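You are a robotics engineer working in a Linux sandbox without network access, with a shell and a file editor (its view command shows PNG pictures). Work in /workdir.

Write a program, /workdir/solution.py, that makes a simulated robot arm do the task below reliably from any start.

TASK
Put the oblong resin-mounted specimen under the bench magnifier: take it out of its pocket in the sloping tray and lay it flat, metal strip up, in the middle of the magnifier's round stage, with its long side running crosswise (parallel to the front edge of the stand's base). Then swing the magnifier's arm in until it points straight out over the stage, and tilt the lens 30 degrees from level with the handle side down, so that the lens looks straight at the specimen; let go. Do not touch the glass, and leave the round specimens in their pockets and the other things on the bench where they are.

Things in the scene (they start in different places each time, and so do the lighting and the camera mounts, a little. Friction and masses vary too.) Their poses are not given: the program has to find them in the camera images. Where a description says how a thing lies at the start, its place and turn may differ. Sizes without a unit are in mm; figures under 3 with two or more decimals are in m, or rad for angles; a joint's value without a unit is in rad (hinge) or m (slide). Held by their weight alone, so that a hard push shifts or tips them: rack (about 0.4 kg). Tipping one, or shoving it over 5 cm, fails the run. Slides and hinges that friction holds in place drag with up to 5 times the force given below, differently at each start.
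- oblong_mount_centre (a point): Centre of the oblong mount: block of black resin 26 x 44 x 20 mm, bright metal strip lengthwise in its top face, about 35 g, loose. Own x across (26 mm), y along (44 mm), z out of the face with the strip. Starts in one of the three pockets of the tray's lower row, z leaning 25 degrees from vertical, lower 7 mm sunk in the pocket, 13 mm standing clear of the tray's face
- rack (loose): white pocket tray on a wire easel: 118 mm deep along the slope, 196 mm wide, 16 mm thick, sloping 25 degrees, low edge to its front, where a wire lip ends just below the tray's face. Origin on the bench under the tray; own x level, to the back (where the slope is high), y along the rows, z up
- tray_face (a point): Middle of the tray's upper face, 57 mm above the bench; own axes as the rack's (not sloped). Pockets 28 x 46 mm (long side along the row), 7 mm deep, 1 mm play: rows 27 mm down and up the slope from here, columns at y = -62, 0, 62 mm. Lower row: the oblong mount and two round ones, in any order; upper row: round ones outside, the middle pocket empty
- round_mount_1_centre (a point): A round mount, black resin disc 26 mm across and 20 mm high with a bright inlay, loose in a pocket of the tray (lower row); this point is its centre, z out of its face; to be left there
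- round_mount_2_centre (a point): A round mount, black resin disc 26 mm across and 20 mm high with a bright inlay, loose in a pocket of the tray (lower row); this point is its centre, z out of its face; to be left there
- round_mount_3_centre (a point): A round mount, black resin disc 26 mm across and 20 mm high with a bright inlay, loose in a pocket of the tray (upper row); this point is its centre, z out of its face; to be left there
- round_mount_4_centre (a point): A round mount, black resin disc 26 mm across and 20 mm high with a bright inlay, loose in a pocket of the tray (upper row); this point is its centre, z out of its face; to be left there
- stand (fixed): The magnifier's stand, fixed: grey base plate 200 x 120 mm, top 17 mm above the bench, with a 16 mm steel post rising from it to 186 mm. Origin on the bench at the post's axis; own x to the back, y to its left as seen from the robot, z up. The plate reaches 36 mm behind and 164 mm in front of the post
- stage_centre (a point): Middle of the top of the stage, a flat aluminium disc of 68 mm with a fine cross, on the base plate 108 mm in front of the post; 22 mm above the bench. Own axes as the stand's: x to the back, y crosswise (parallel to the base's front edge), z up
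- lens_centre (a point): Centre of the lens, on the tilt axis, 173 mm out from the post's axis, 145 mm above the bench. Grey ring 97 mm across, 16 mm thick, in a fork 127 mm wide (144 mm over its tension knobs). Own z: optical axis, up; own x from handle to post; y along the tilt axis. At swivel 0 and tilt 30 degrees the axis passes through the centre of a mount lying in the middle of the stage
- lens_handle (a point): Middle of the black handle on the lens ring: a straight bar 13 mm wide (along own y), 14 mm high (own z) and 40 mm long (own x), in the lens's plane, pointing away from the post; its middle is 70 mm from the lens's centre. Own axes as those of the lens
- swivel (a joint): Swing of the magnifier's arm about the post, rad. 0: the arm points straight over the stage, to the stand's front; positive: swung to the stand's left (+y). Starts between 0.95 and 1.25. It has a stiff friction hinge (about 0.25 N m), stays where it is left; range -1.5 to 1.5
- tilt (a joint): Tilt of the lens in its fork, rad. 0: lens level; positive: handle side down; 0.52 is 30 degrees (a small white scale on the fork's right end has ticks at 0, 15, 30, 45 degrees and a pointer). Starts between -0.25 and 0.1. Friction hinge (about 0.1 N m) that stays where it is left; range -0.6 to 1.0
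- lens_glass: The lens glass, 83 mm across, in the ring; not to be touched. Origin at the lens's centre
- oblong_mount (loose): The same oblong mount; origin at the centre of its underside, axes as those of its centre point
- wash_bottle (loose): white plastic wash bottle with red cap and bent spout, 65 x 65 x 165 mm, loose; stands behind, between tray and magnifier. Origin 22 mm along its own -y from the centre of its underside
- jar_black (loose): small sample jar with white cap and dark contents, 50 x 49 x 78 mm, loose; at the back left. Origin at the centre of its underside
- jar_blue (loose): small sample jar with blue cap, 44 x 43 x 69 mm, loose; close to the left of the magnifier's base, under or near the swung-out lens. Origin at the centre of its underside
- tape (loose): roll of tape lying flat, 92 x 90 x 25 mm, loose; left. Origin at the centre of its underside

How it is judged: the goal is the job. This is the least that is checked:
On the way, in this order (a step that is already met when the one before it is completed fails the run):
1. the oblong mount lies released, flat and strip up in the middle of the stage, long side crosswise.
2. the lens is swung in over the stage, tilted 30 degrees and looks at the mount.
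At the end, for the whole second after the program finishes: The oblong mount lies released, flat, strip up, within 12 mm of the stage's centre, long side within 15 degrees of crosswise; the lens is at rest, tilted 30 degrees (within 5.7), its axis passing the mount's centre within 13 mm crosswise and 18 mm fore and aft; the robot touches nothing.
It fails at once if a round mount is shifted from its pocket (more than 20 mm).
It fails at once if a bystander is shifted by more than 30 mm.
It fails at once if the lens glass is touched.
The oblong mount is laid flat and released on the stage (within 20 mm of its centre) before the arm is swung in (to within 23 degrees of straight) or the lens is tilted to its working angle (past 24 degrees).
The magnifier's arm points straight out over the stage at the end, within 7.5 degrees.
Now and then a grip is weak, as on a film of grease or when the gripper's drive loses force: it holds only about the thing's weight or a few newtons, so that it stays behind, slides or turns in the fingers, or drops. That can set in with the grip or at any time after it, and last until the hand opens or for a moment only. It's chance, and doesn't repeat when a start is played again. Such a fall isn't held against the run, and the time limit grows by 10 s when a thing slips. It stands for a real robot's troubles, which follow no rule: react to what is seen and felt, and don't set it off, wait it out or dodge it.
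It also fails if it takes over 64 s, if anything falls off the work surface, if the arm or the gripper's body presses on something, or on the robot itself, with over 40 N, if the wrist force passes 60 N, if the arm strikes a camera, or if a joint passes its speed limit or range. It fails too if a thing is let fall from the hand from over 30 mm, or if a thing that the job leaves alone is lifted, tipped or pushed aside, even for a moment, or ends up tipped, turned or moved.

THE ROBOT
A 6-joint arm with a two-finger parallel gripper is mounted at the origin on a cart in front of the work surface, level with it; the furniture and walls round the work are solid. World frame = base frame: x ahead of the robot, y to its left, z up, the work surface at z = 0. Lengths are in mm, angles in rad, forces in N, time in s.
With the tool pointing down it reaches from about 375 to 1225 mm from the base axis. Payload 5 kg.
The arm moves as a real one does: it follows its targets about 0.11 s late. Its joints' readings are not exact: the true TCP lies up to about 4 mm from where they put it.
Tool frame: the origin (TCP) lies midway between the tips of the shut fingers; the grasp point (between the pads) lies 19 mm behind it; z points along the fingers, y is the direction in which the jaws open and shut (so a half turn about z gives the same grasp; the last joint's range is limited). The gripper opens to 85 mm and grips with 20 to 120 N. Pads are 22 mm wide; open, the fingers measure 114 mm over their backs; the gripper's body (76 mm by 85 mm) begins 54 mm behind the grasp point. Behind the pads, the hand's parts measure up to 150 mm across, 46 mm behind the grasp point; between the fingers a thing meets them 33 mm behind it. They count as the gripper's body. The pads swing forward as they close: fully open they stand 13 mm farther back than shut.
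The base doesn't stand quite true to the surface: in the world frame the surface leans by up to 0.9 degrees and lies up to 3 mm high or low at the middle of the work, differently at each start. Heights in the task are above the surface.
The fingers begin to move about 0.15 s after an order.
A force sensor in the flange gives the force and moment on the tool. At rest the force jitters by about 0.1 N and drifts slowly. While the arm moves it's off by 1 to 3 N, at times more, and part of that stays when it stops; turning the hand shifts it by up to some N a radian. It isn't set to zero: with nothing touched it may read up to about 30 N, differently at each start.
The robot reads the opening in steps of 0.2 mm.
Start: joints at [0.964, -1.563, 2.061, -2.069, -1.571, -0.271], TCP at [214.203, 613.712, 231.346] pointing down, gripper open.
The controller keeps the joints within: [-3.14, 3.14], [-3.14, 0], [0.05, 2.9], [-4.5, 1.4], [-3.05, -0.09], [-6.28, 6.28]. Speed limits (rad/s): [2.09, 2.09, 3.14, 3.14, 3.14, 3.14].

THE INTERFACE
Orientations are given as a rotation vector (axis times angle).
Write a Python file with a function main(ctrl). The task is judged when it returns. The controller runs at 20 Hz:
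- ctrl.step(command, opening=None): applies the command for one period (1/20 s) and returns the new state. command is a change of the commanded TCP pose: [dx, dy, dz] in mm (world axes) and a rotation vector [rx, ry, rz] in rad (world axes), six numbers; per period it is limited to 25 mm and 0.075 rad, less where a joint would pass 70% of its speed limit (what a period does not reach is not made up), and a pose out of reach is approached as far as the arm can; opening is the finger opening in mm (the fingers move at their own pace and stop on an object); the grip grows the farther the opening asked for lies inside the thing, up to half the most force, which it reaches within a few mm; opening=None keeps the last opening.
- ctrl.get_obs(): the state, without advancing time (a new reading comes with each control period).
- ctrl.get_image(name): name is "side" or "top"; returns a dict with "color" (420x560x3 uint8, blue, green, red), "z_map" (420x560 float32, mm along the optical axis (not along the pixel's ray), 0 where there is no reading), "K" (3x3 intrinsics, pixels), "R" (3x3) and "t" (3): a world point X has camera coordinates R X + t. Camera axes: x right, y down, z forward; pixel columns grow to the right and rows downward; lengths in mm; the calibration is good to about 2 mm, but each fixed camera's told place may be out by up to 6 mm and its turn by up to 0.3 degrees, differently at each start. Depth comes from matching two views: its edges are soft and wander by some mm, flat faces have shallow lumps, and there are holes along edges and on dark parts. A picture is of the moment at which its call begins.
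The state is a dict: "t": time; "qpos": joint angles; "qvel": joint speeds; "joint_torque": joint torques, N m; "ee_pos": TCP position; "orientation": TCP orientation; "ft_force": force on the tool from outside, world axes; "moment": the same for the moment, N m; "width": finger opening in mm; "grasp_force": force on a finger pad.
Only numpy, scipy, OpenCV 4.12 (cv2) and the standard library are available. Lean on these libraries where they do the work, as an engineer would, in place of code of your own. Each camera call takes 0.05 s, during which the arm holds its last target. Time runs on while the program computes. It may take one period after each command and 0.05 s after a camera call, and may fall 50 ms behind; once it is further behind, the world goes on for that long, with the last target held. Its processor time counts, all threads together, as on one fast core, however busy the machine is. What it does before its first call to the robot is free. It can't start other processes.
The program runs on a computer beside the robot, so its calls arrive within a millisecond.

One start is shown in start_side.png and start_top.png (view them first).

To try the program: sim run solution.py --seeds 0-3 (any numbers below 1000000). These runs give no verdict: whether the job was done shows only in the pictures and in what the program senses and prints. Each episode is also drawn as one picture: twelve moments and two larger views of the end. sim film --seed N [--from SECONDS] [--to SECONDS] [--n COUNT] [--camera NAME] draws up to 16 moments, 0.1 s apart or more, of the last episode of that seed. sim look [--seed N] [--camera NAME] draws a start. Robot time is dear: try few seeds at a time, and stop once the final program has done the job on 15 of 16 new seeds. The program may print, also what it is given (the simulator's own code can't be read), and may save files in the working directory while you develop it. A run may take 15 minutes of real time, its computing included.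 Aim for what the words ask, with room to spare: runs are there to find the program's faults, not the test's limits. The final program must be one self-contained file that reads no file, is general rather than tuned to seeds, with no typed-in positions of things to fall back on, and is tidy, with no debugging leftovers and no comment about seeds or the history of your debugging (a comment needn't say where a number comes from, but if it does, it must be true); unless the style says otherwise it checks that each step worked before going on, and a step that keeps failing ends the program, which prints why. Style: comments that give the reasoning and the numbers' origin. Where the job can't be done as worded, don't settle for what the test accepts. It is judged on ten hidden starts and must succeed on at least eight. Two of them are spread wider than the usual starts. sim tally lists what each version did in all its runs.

```bash
cd /workdir; ls -la; sim --help; nproc; python3 -V
```

View /workdir/start_side.png

View /workdir/start_top.png

```text
total 688
drwxr-xr-x  3 agent agent   4096 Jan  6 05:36 .
drwxr-xr-x 23 root  root    4096 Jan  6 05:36 ..
drwxr-xr-x  2 agent agent   4096 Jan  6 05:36 pics
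-rw-r--r--  1 agent agent 382587 Jan  1  1970 start_side.png
-rw-r--r--  1 agent agent 304970 Jan  1  1970 start_top.png
usage: sim [-h] {run,look,film,tally} ...

positional arguments:
  {run,look,film,tally}

options:
  -h, --help            show this help message and exit
4
Python 3.13.15
```

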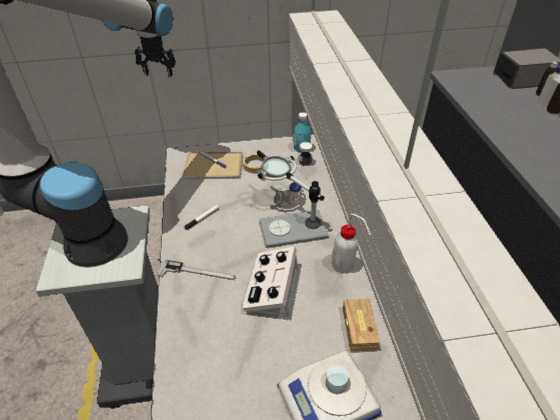

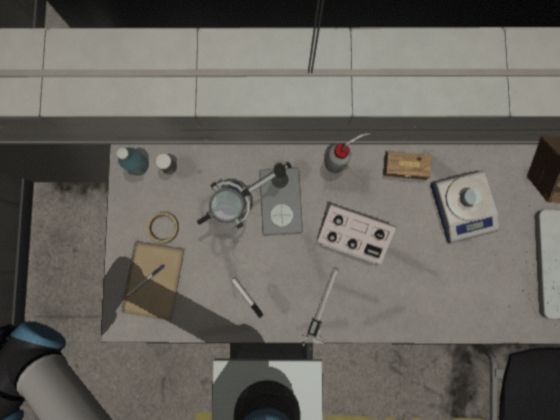

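```bash
cd /workdir; for c in run look film tally; do sim $c --help; done; ls pics; python3 -c "import numpy,scipy,cv2;print(numpy.__version__,scipy.__version__,cv2.__version__)"; python3 -c "import matplotlib"; sim tally
```

```text
usage: sim run [-h] [--seeds SEEDS] [--film] program

positional arguments:
  program

options:
  -h, --help     show this help message and exit
  --seeds SEEDS
  --film
usage: sim look [-h] [--seed SEED] [--camera CAMERA]

options:
  -h, --help       show this help message and exit
  --seed SEED
  --camera CAMERA
usage: sim film [-h] [--seed SEED] [--from START] [--to STOP] [--n N]
                [--camera CAMERA]

options:
  -h, --help       show this help message and exit
  --seed SEED
  --from START
  --to STOP
  --n N
  --camera CAMERA
usage: sim tally [-h] [program]

positional arguments:
  program

options:
  -h, --help  show this help message and exit
2.3.5 1.16.1 4.12.0
no runs yet
Traceback (most recent call last):
  File "<string>", line 1, in <module>
    import matplotlib
ModuleNotFoundError: No module named 'matplotlib'
```

```bash
cd /workdir; mkdir -p data; cat > capture.py <<'E'
import numpy as np, pickle, time, os
def main(ctrl):
    o=ctrl.get_obs(); print(o)
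    d={'obs':o,'side':[],'top':[]}
    for i in range(6):
        for n in ('side','top'): d[n].append(ctrl.get_image(n))
    k=len(os.listdir('/workdir/data'))
    pickle.dump(d,open('/workdir/data/cap_%d_%d.pkl'%(k,os.getpid()),'wb'))
    print(k, ctrl.get_obs()['t'])
    for n in ('side','top'):
        im=d[n][0]; print(im['K'],im['R'],-im['R'].T@im['t'])
E
time sim run capture.py --seeds 0-3; ls data pics
```

```text
seed 0: ran (1.9 s)
  peaks (forces smoothed over 0.04 s; joint_speed as a share of its limit): {'wrist_N': 0.03, 'joint_speed': 0.0}
  printed:
    {'t': 0.0, 'qpos': array([ 0.96399798, -1.56330094,  2.06120358, -2.06879922, -1.57079937,
           -0.27100514]), 'qvel': array([ 0.00192617, -0.00097219, -0.00333804, -0.00144802, -0.00267868,
           -0.00040097]), 'joint_torque': array([ 1.80249593e-02, -4.25997012e+01, -4.12302778e+01, -4.11847210e+00,
           -1.02207563e-02,  9.03144369e-03]), 'ee_pos': array([214.20300656, 613.70997798, 231.3444139 ]), 'orientation': array([-2.56140176e+00, -1.81896385e+00, -1.49732773e-04]), 'ft_force': array([  6.55478923,  12.33183172, -20.63881891]), 'moment': array([ 0.30684149, -0.3896844 , -0.13478095]), 'grasp_force': 0.0, 'width': 85.47}
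    0 0.6
    [[445.96972014   0.         273.21861601]
     [  0.         445.96972014 206.2941642 ]
     [  0.           0.           1.        ]] [[ 0.98864056 -0.14894815 -0.02010727]
     [-0.11213738 -0.64191129 -0.75853484]
     [ 0.10007527  0.75217308 -0.65132219]] [  417.58986306 -1044.16864385   993.48651727]
    [[477.90973499   0.         275.43061786]
     [  0.         477.90973499 207.98832456]
     [  0.           0.           1.        ]] [[ 0.00264882 -0.99997612 -0.00638364]
     [-0.992581   -0.00185314 -0.1215711 ]
     [ 0.12155637  0.0066583  -0.9925622 ]] [ 411.75678282  -19.06001159 1424.74944864]
seed 1: ran (1.9 s)
  peaks (forces smoothed over 0.04 s; joint_speed as a share of its limit): {'wrist_N': 0.04, 'joint_speed': 0.0}
  printed:
    {'t': 0.0, 'qpos': array([ 0.96400047, -1.56329871,  2.06120041, -2.06880177, -1.57079862,
           -0.27099888]), 'qvel': array([-0.00070187,  0.00082282, -0.00394877,  0.00073992,  0.00345533,
            0.00313865]), 'joint_torque': array([-6.64882311e-01, -4.15487204e+01, -4.15415219e+01, -4.14461767e+00,
            5.15831874e-03,  2.11564197e-02]), 'ee_pos': array([214.20280416, 613.71279853, 231.34529534]), 'orientation': array([-2.56140365e+00, -1.81895791e+00, -1.54487318e-04]), 'ft_force': array([  1.76279407, -11.94628676,  -5.32712473]), 'moment': array([-0.12812855,  0.04647711, -0.13778057]), 'grasp_force': 0.0, 'width': 85.47}
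    2 0.6
    [[445.96972014   0.         273.21861601]
     [  0.         445.96972014 206.2941642 ]
     [  0.           0.           1.        ]] [[ 0.99158926 -0.12770858 -0.02100597]
     [-0.10235139 -0.67443235 -0.73120804]
     [ 0.07921444  0.72720803 -0.68183103]] [  447.63448183 -1030.00532112  1024.62644264]
    [[477.90973499   0.         275.43061786]
     [  0.         477.90973499 207.98832456]
     [  0.           0.           1.        ]] [[-0.01916351 -0.99979935  0.00583318]
     [-0.9961988   0.01859799 -0.08510034]
     [ 0.08497478 -0.00744183 -0.99635531]] [ 428.77811339  -16.69094335 1419.06628912]
seed 2: ran (1.9 s)
  peaks (forces smoothed over 0.04 s; joint_speed as a share of its limit): {'wrist_N': 0.03, 'joint_speed': 0.0}
  printed:
    {'t': 0.0, 'qpos': array([ 0.96400375, -1.56329865,  2.06120173, -2.06879957, -1.57080146,
           -0.2709968 ]), 'qvel': array([-0.00129684, -0.00170269,  0.00269714,  0.00121229,  0.00257026,
           -0.00307464]), 'joint_torque': array([ 1.81361584e-01, -4.28991797e+01, -4.11545286e+01, -4.11181578e+00,
           -5.53494537e-03, -1.62237256e-02]), 'ee_pos': array([214.20068378, 613.71190178, 231.3441777 ]), 'orientation': array([-2.56140572e+00, -1.81896171e+00, -1.50721685e-04]), 'ft_force': array([ -0.49246701,  -4.39607182, -17.76223846]), 'moment': array([ 0.14916351,  0.24445453, -0.06380416]), 'grasp_force': 0.0, 'width': 85.47}
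    3 0.6
    [[445.96972014   0.         273.21861601]
     [  0.         445.96972014 206.2941642 ]
     [  0.           0.           1.        ]] [[ 0.99031474 -0.13837679 -0.01133963]
     [-0.09752301 -0.63514962 -0.76620769]
     [ 0.098823    0.75989264 -0.64249295]] [  437.32166145 -1046.42901834  1006.03106714]
    [[477.90973499   0.         275.43061786]
     [  0.         477.90973499 207.98832456]
     [  0.           0.           1.        ]] [[-0.02924246 -0.99943185 -0.01675893]
     [-0.9922334   0.03105163 -0.12045195]
     [ 0.12090391  0.01310646 -0.99257769]] [ 393.61890758  -40.42728966 1445.20900565]
seed 3: ran (1.9 s)
  peaks (forces smoothed over 0.04 s; joint_speed as a share of its limit): {'wrist_N': 0.03, 'joint_speed': 0.0}
  printed:
    {'t': 0.0, 'qpos': array([ 0.96400137, -1.563299  ,  2.06119942, -2.0687997 , -1.57079553,
           -0.27099992]), 'qvel': array([-1.85836279e-03,  2.10912735e-03, -2.01464510e-05,  2.41226959e-03,
           -3.72977867e-04, -1.99162414e-03]), 'joint_torque': array([ 8.02575637e-01, -4.30755479e+01, -4.11131247e+01, -4.08198874e+00,
            3.32612733e-02, -3.30317490e-03]), 'ee_pos': array([214.20147708, 613.71345536, 231.34584356]), 'orientation': array([-2.56139973e+00, -1.81895889e+00, -1.51668204e-04]), 'ft_force': array([5.8784561 , 0.11359919, 0.81702562]), 'moment': array([ 0.00269841, -0.07801685, -0.0375388 ]), 'grasp_force': 0.0, 'width': 85.47}
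    1 0.6
    [[445.96972014   0.         273.21861601]
     [  0.         445.96972014 206.2941642 ]
     [  0.           0.           1.        ]] [[ 0.99120876 -0.12725778  0.0362029 ]
     [-0.05669135 -0.65574312 -0.75285261]
     [ 0.11954616  0.74418171 -0.65719274]] [  401.91478892 -1042.7158734   1005.22102701]
    [[477.90973499   0.         275.43061786]
     [  0.         477.90973499 207.98832456]
     [  0.           0.           1.        ]] [[-0.01236477 -0.99988823 -0.00840427]
     [-0.99274044  0.01328114 -0.11954092]
     [ 0.11963918  0.00686516 -0.9927937 ]] [ 391.25867603  -32.0207235  1436.48681504]
4 run
data:
cap_0_893.pkl
cap_1_898.pkl
cap_2_894.pkl
cap_3_896.pkl

pics:

real	0m18.483s
user	0m0.023s
sys	0m0.012s
```

```bash
cd /workdir; cd data; mv cap_0* s0.pkl; mv cap_2* s1.pkl; mv cap_3* s2.pkl; mv cap_1* s3.pkl; cd ..; cat > v.py <<'E'
import pickle,numpy as np,cv2,sys
def cloud(im,z=None):
    z=im['z_map'] if z is None else z;K=im['K']
    v,u=np.indices(z.shape)
    P=np.dstack([(u-K[0,2])/K[0,0]*z,(v-K[1,2])/K[1,1]*z,z])
    return (P-im['t'])@im['R']
for s in range(4):
    d=pickle.load(open(f'data/s{s}.pkl','rb'))
    rows=[]
    for n,(a,b,c,e) in (('top',(130,290,180,420)),('side',(150,330,190,400))):
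        im=d[n][0]
        Z=np.array([i['z_map'] for i in d[n]]); C=np.array([i['color'] for i in d[n]]).astype(float)
        ok=(Z>0).all(0)
        print(s,n,'temporal std',np.median(Z.std(0)[ok]),'col',C.std(0).mean(),'holes',(Z[0]==0).mean(),(Z==0).all(0).mean())
        h=cloud(im)[...,2]
        hc=cv2.applyColorMap(np.clip((h+10)/190*255,0,255).astype(np.uint8),cv2.COLORMAP_TURBO);hc[im['z_map']==0]=0
        r=np.hstack([C.mean(0).astype(np.uint8)[a:b,c:e],hc[a:b,c:e]])
        rows.append(cv2.resize(r,(1920,int(1920*r.shape[0]/r.shape[1])),interpolation=cv2.INTER_CUBIC))
    cv2.imwrite(f'pics/v{s}.png',np.vstack(rows))
E
python3 v.py; sim look --seed 1 --camera side; sim look --seed 1; ls pics
```

View /workdir/pics/v0.png

View /workdir/pics/v1.png

```text
0 top temporal std 2.8760605 col 1.0328118331069172 holes 0.044621598639455785 0.01108843537414966
0 side temporal std 3.2958431 col 1.5319597882996292 holes 0.04137755102040816 0.011258503401360545
1 top temporal std 2.861748 col 1.023399868885836 holes 0.0429124149659864 0.011441326530612245
1 side temporal std 3.2986407 col 1.5070004519192735 holes 0.0427593537414966 0.011258503401360545
2 top temporal std 2.9526324 col 1.033903496401093 holes 0.04615646258503402 0.012040816326530613
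2 side temporal std 3.3809505 col 1.442445138253496 holes 0.04443027210884354 0.012908163265306123
3 top temporal std 2.9251251 col 1.0312133188321868 holes 0.04305272108843537 0.011267006802721089
3 side temporal std 3.355276 col 1.577218925259023 holes 0.04612670068027211 0.01215561224489796
picture: /workdir/pics/look_1.png
picture: /workdir/pics/look_2.png
look_1.png
look_2.png
v0.png
v1.png
v2.png
v3.png
```

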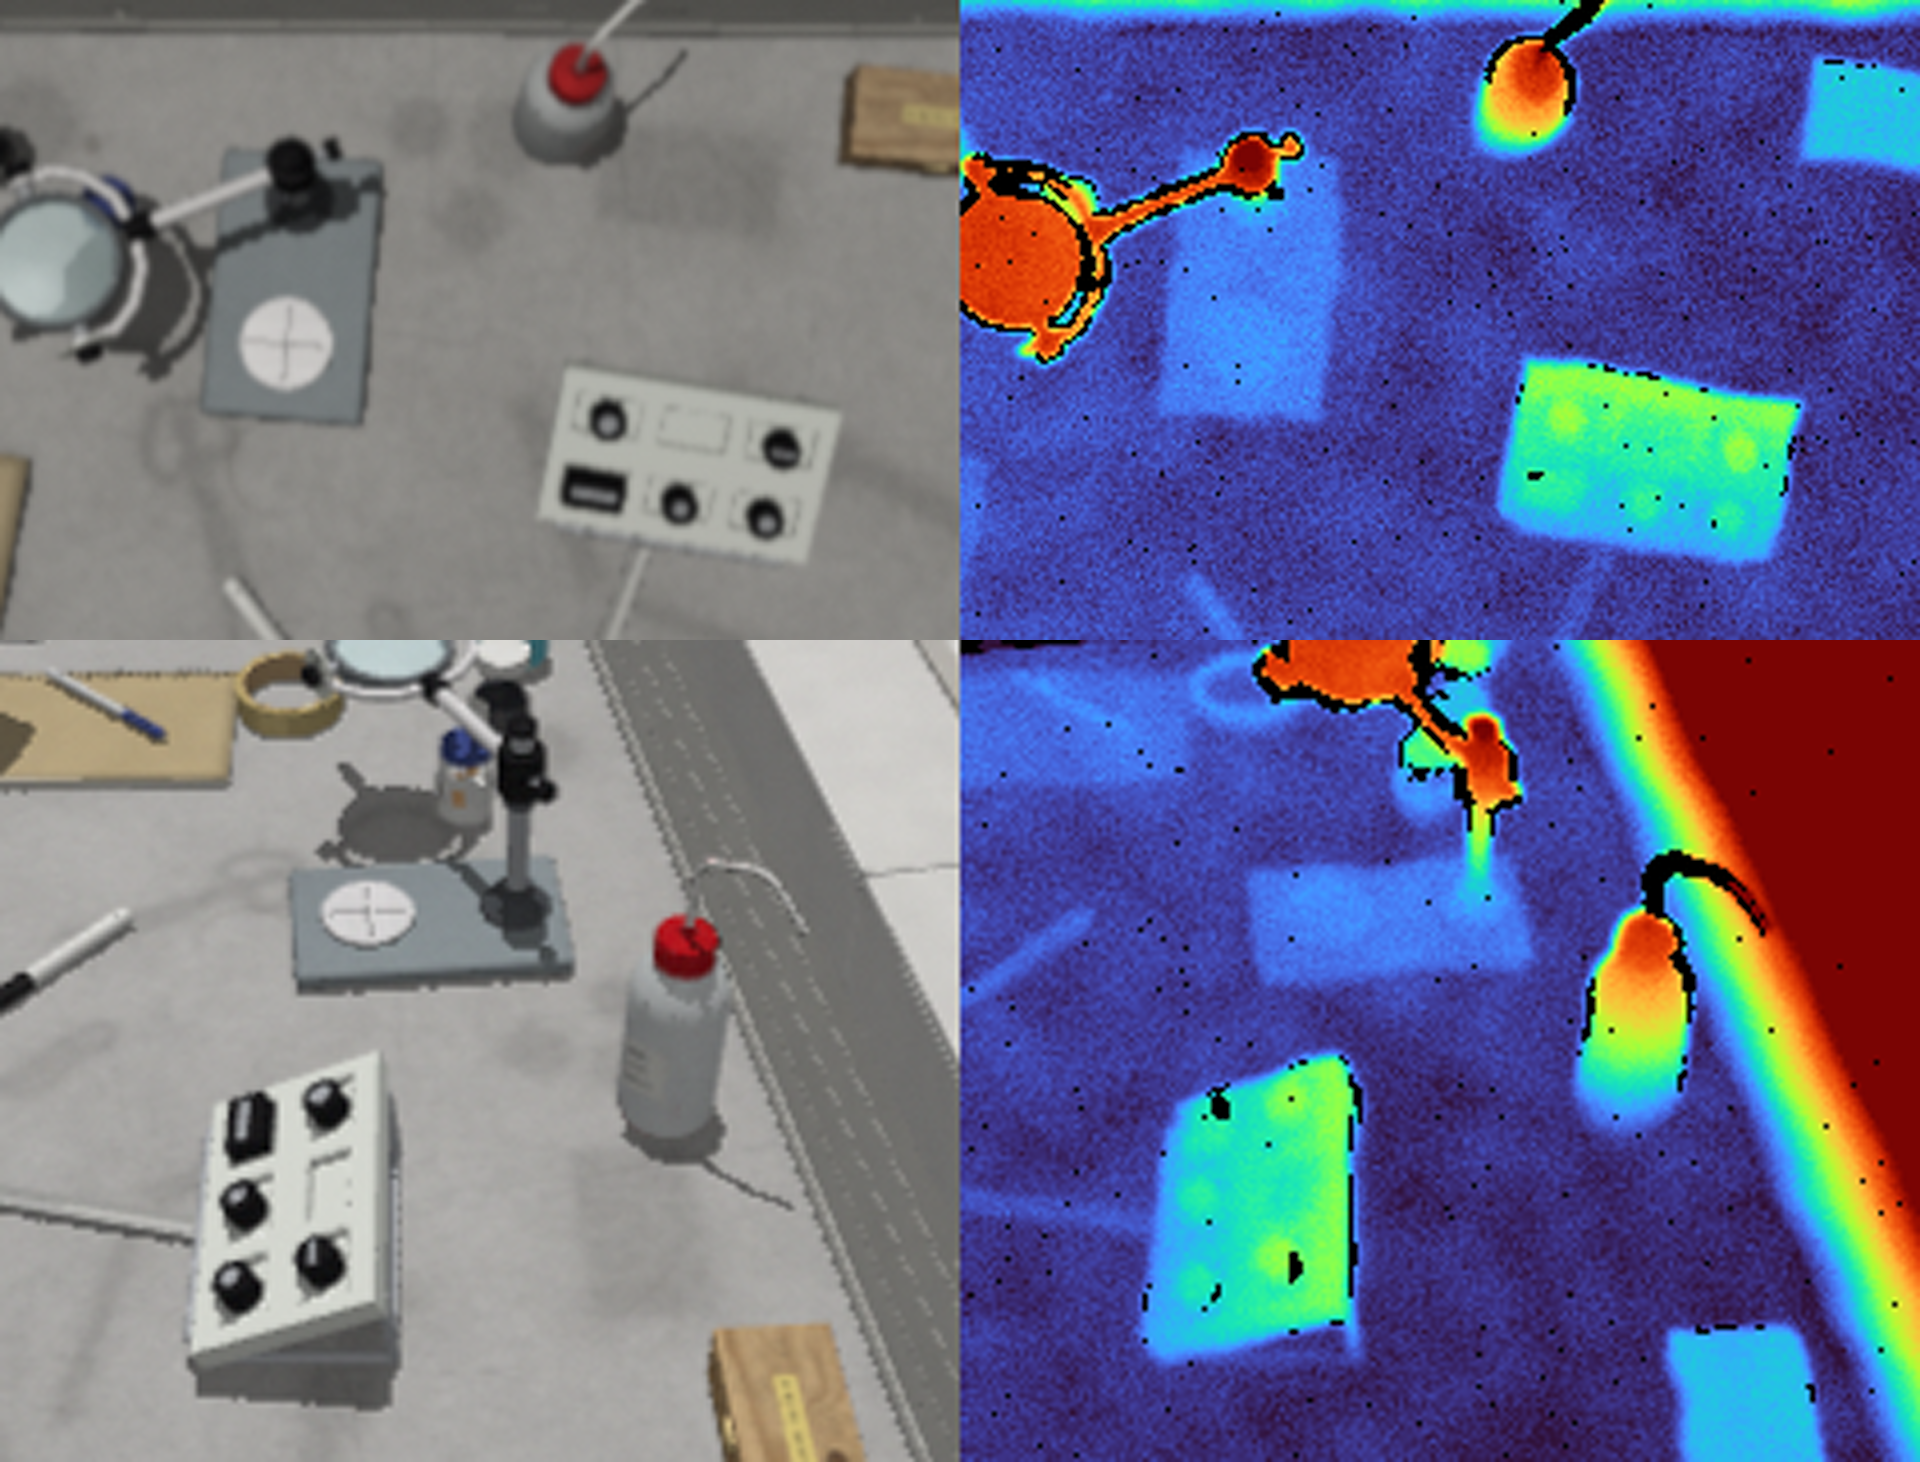

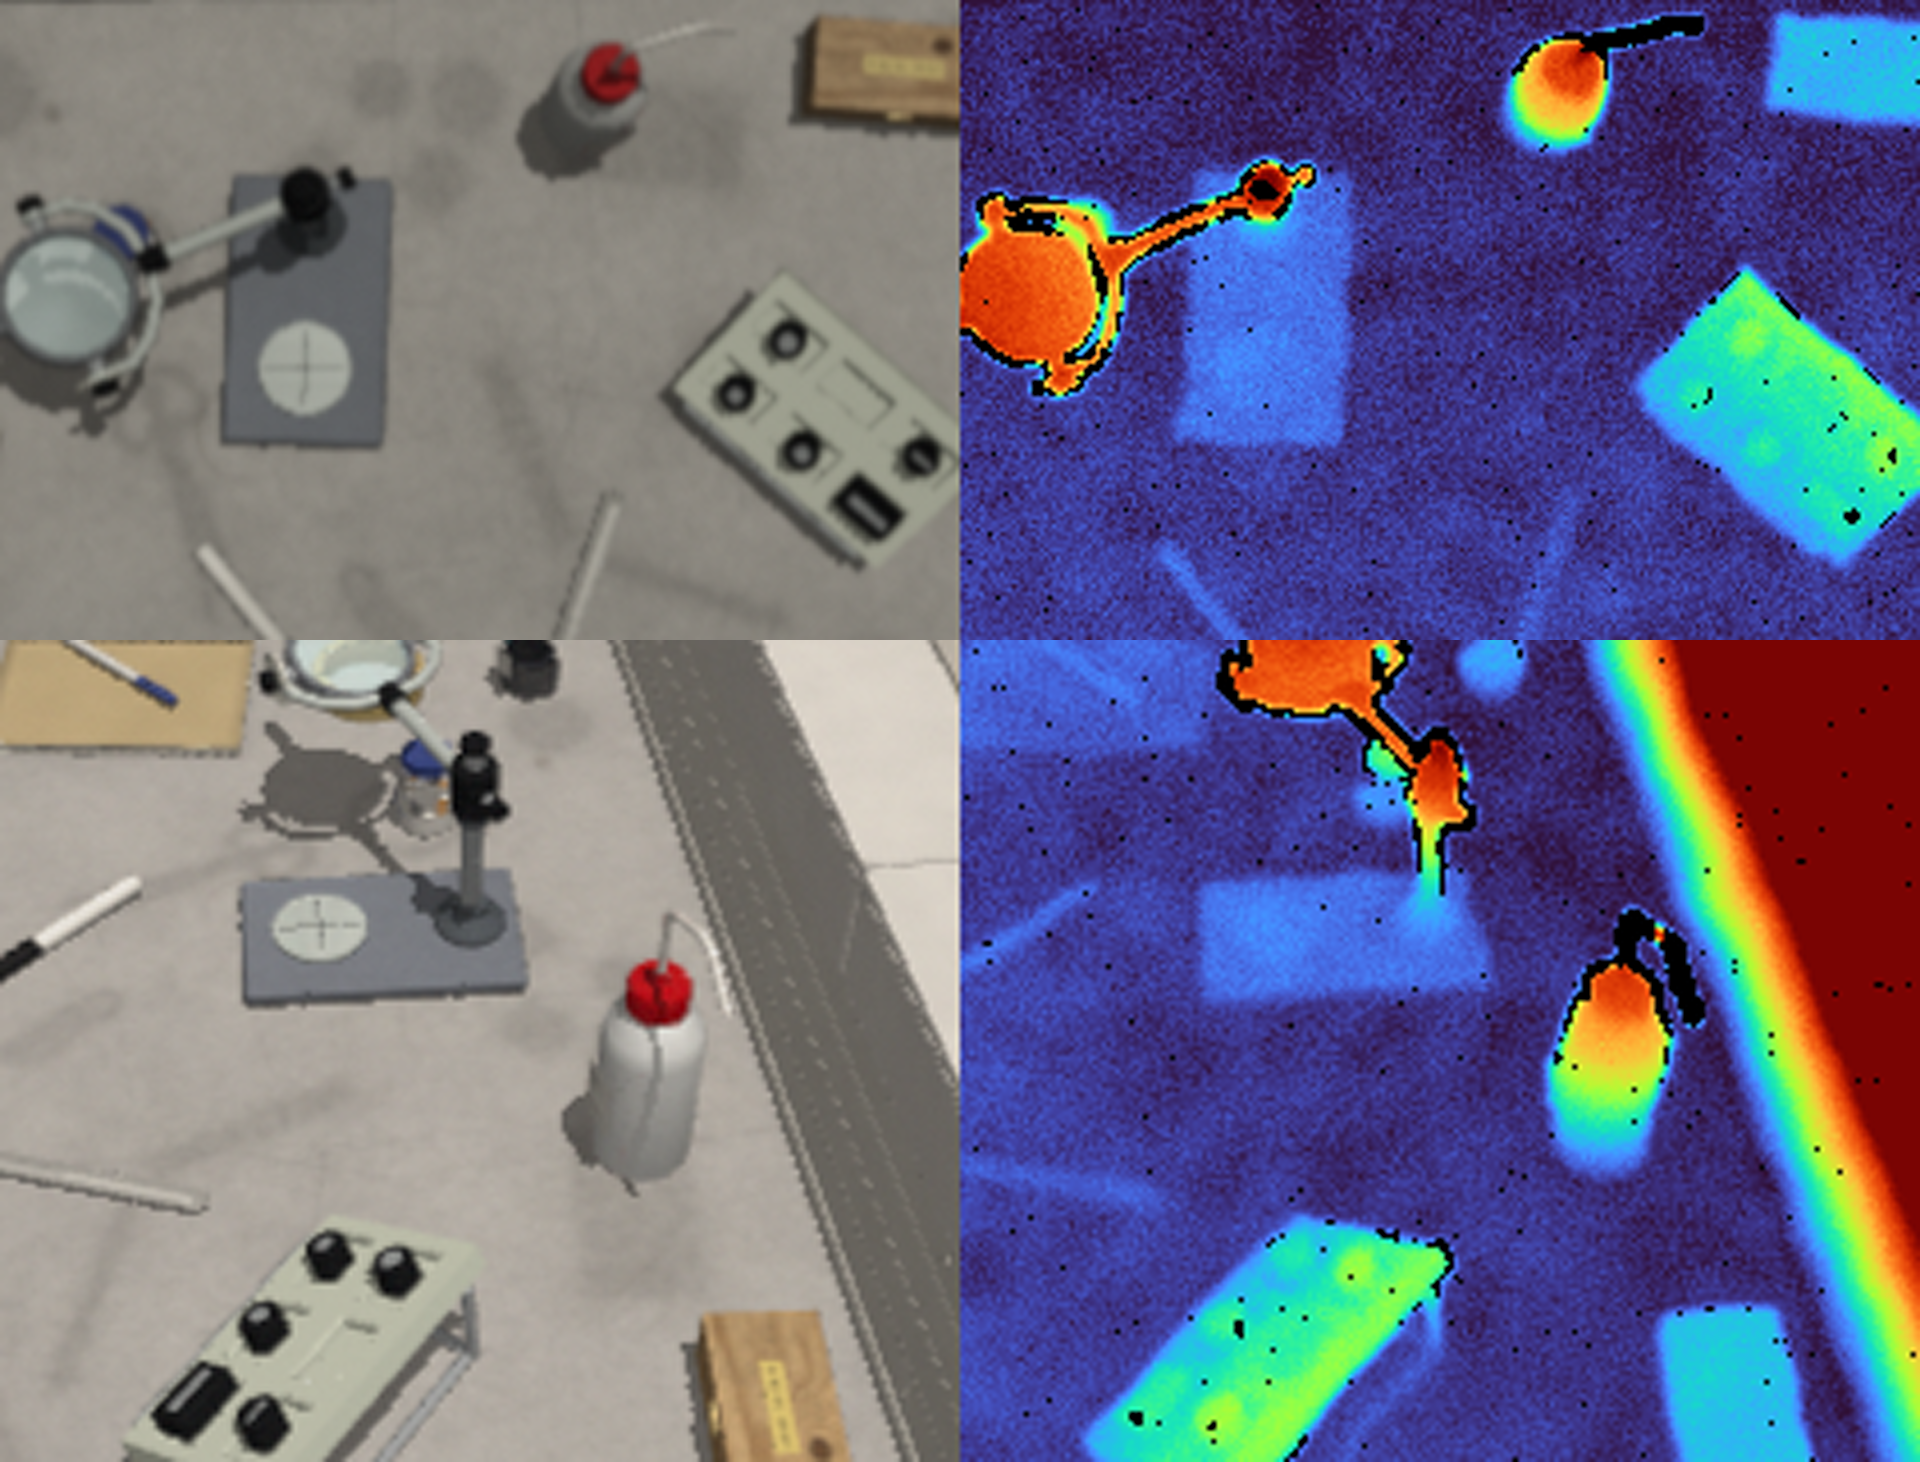

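```bash
cd /workdir; rm pics/look*; for s in 4 5 6 7 8 9 10 11 12 13 14 15; do sim look --seed $s --camera top; done >/dev/null; python3 -c "
import cv2,numpy as np,glob
L=[cv2.imread(f'pics/look_{i}.png') for i in sorted(int(f.split('_')[1][:-4]) for f in glob.glob('pics/look_*'))]
print(L[0].shape,len(L))
L=[cv2.resize(l,(560,420))[100:350,110:510] for l in L]
cv2.imwrite('pics/m.png',cv2.resize(np.vstack([np.hstack(L[i:i+3]) for i in range(0,12,3)]),None,fx=1.5,fy=1.5))
"
```

View /workdir/pics/m.png

```text
(420, 560, 3) 12
```

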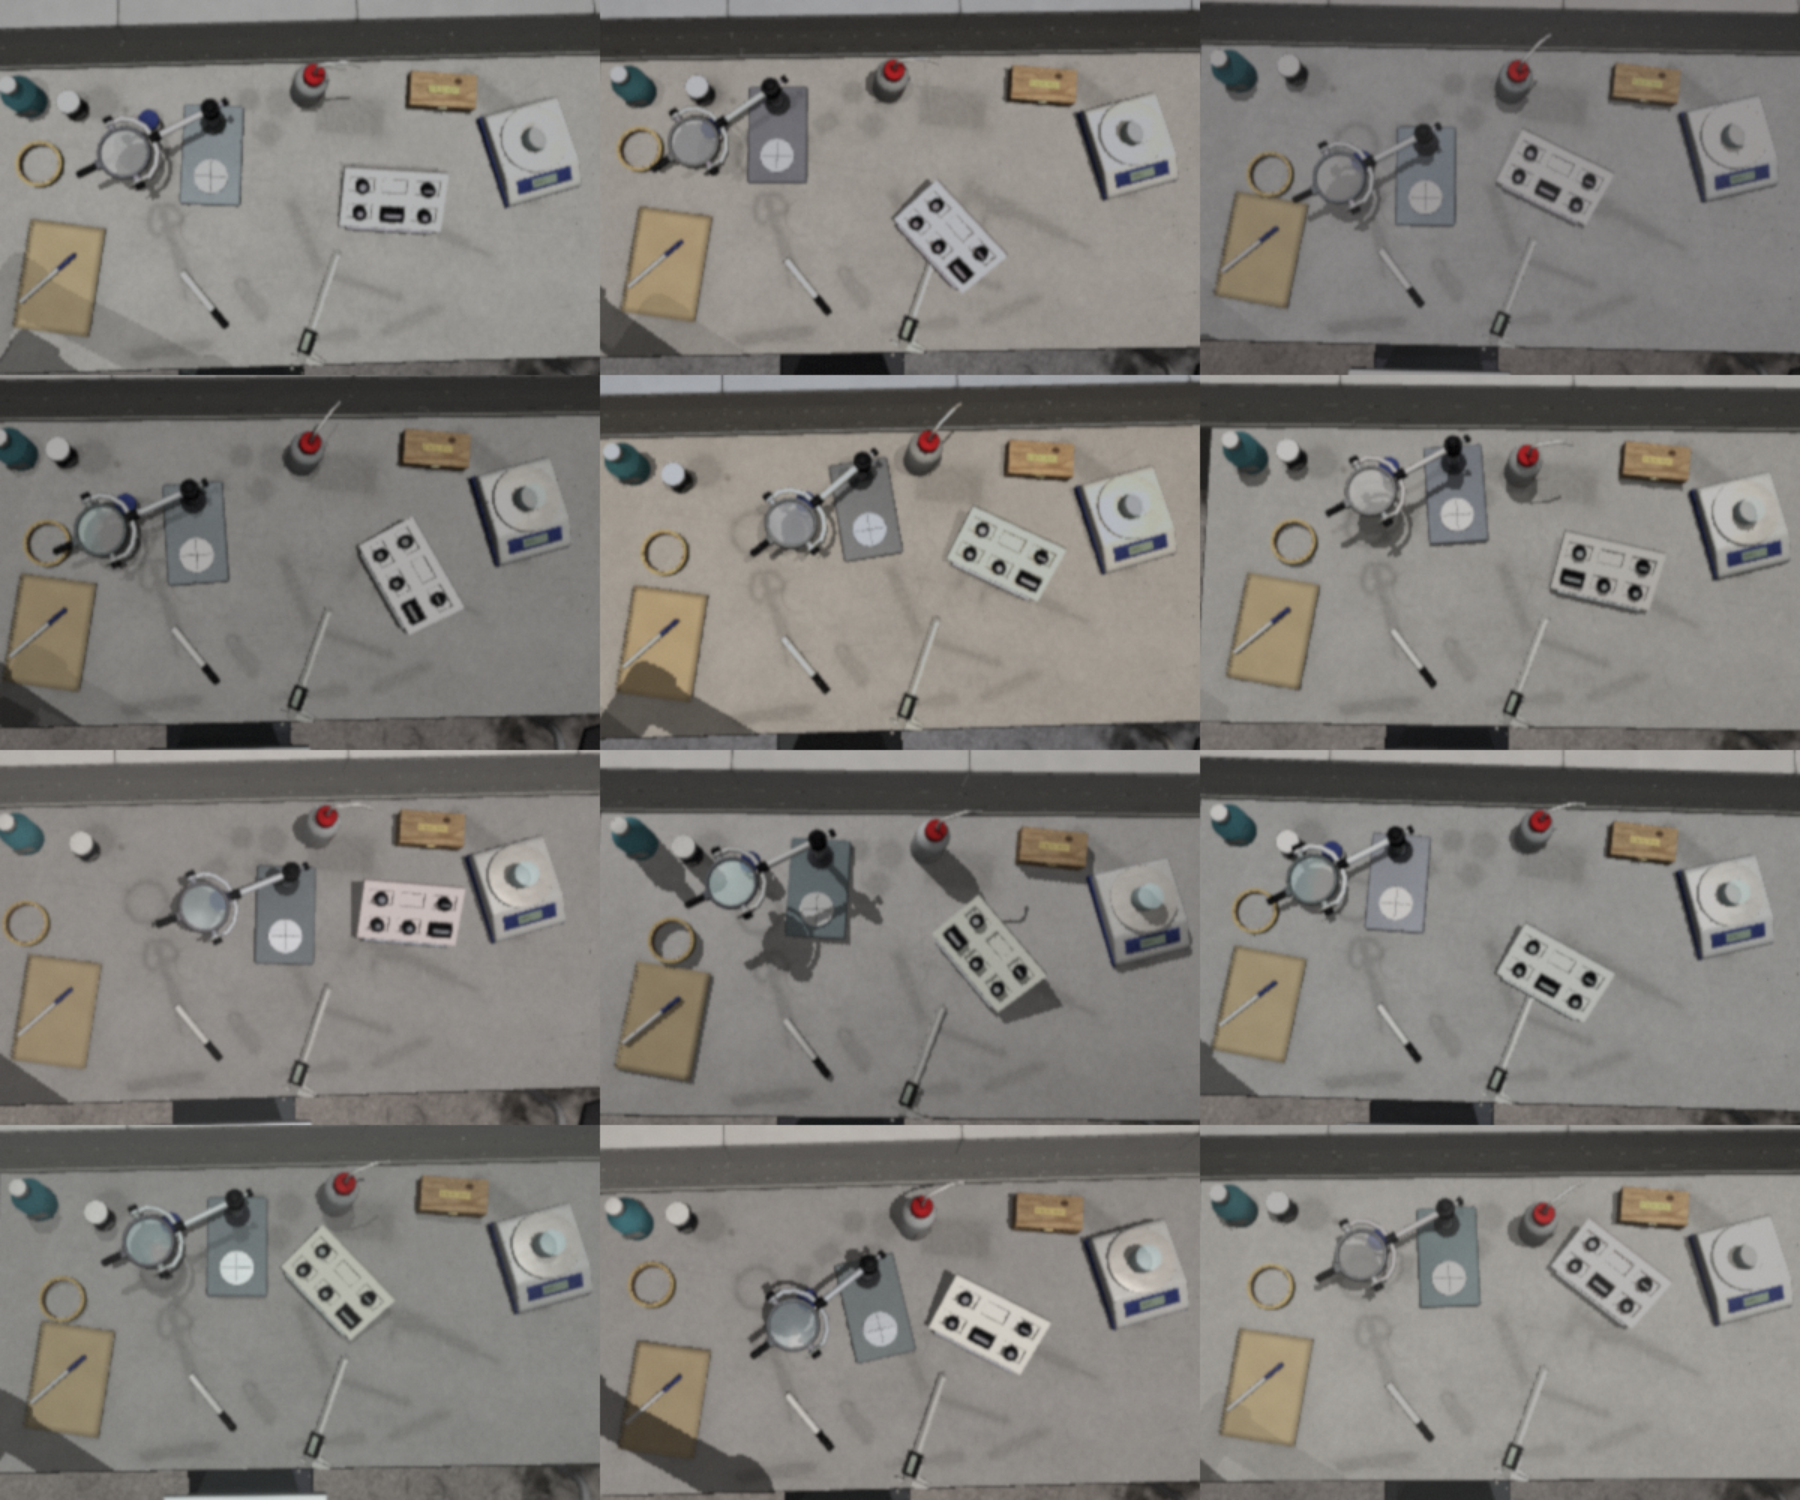

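```bash
cd /workdir; cat > capture.py <<'E'
import numpy as np, pickle
def main(ctrl):
    d={'obs':ctrl.get_obs(),'side':[],'top':[]}
    for i in range(6):
        for n in ('side','top'): d[n].append(ctrl.get_image(n))
    k='%d'%abs(d['top'][0]['t'][0]*1e4)
    pickle.dump(d,open('/workdir/data/cap_%s.pkl'%k,'wb'))
    print('KEY',k)
E
sim run capture.py --seeds 4-15 | awk '/^seed/{s=$2;sub(":","",s)} /KEY/{system("mv data/cap_"$2".pkl data/s"s".pkl")}'; ls data
cat > v2.py <<'E'
import pickle,numpy as np,cv2
def cloud(im,z):
    K=im['K'];v,u=np.indices(z.shape)
    P=np.dstack([(u-K[0,2])/K[0,0]*z,(v-K[1,2])/K[1,1]*z,z])
    return (P-im['t'])@im['R']
rows=[]
for s in (0,1,11,14):
    d=pickle.load(open(f'data/s{s}.pkl','rb'));r=[]
    for n,(a,b,c,e) in (('top',(150,250,160,300)),('side',(130,230,220,360))):
        Z=np.array([i['z_map'] for i in d[n]]); C=np.array([i['color'] for i in d[n]]).mean(0).astype(np.uint8)
        z=Z.sum(0)/np.maximum((Z>0).sum(0),1);h=cloud(d[n][0],z)[...,2]
        hc=cv2.applyColorMap(np.clip((h-120)/70*255,0,255).astype(np.uint8),cv2.COLORMAP_TURBO);hc[z==0]=0
        r+=[C[a:b,c:e],hc[a:b,c:e]]
    rows.append(np.hstack(r))
cv2.imwrite('pics/m.png',cv2.resize(np.vstack(rows),None,fx=3.5,fy=3.5,interpolation=cv2.INTER_CUBIC))
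E
python3 v2.py
```

View /workdir/pics/m.png

```text
s0.pkl
s1.pkl
s10.pkl
s11.pkl
s12.pkl
s13.pkl
s14.pkl
s15.pkl
s2.pkl
s3.pkl
s4.pkl
s5.pkl
s6.pkl
s7.pkl
s8.pkl
s9.pkl
```

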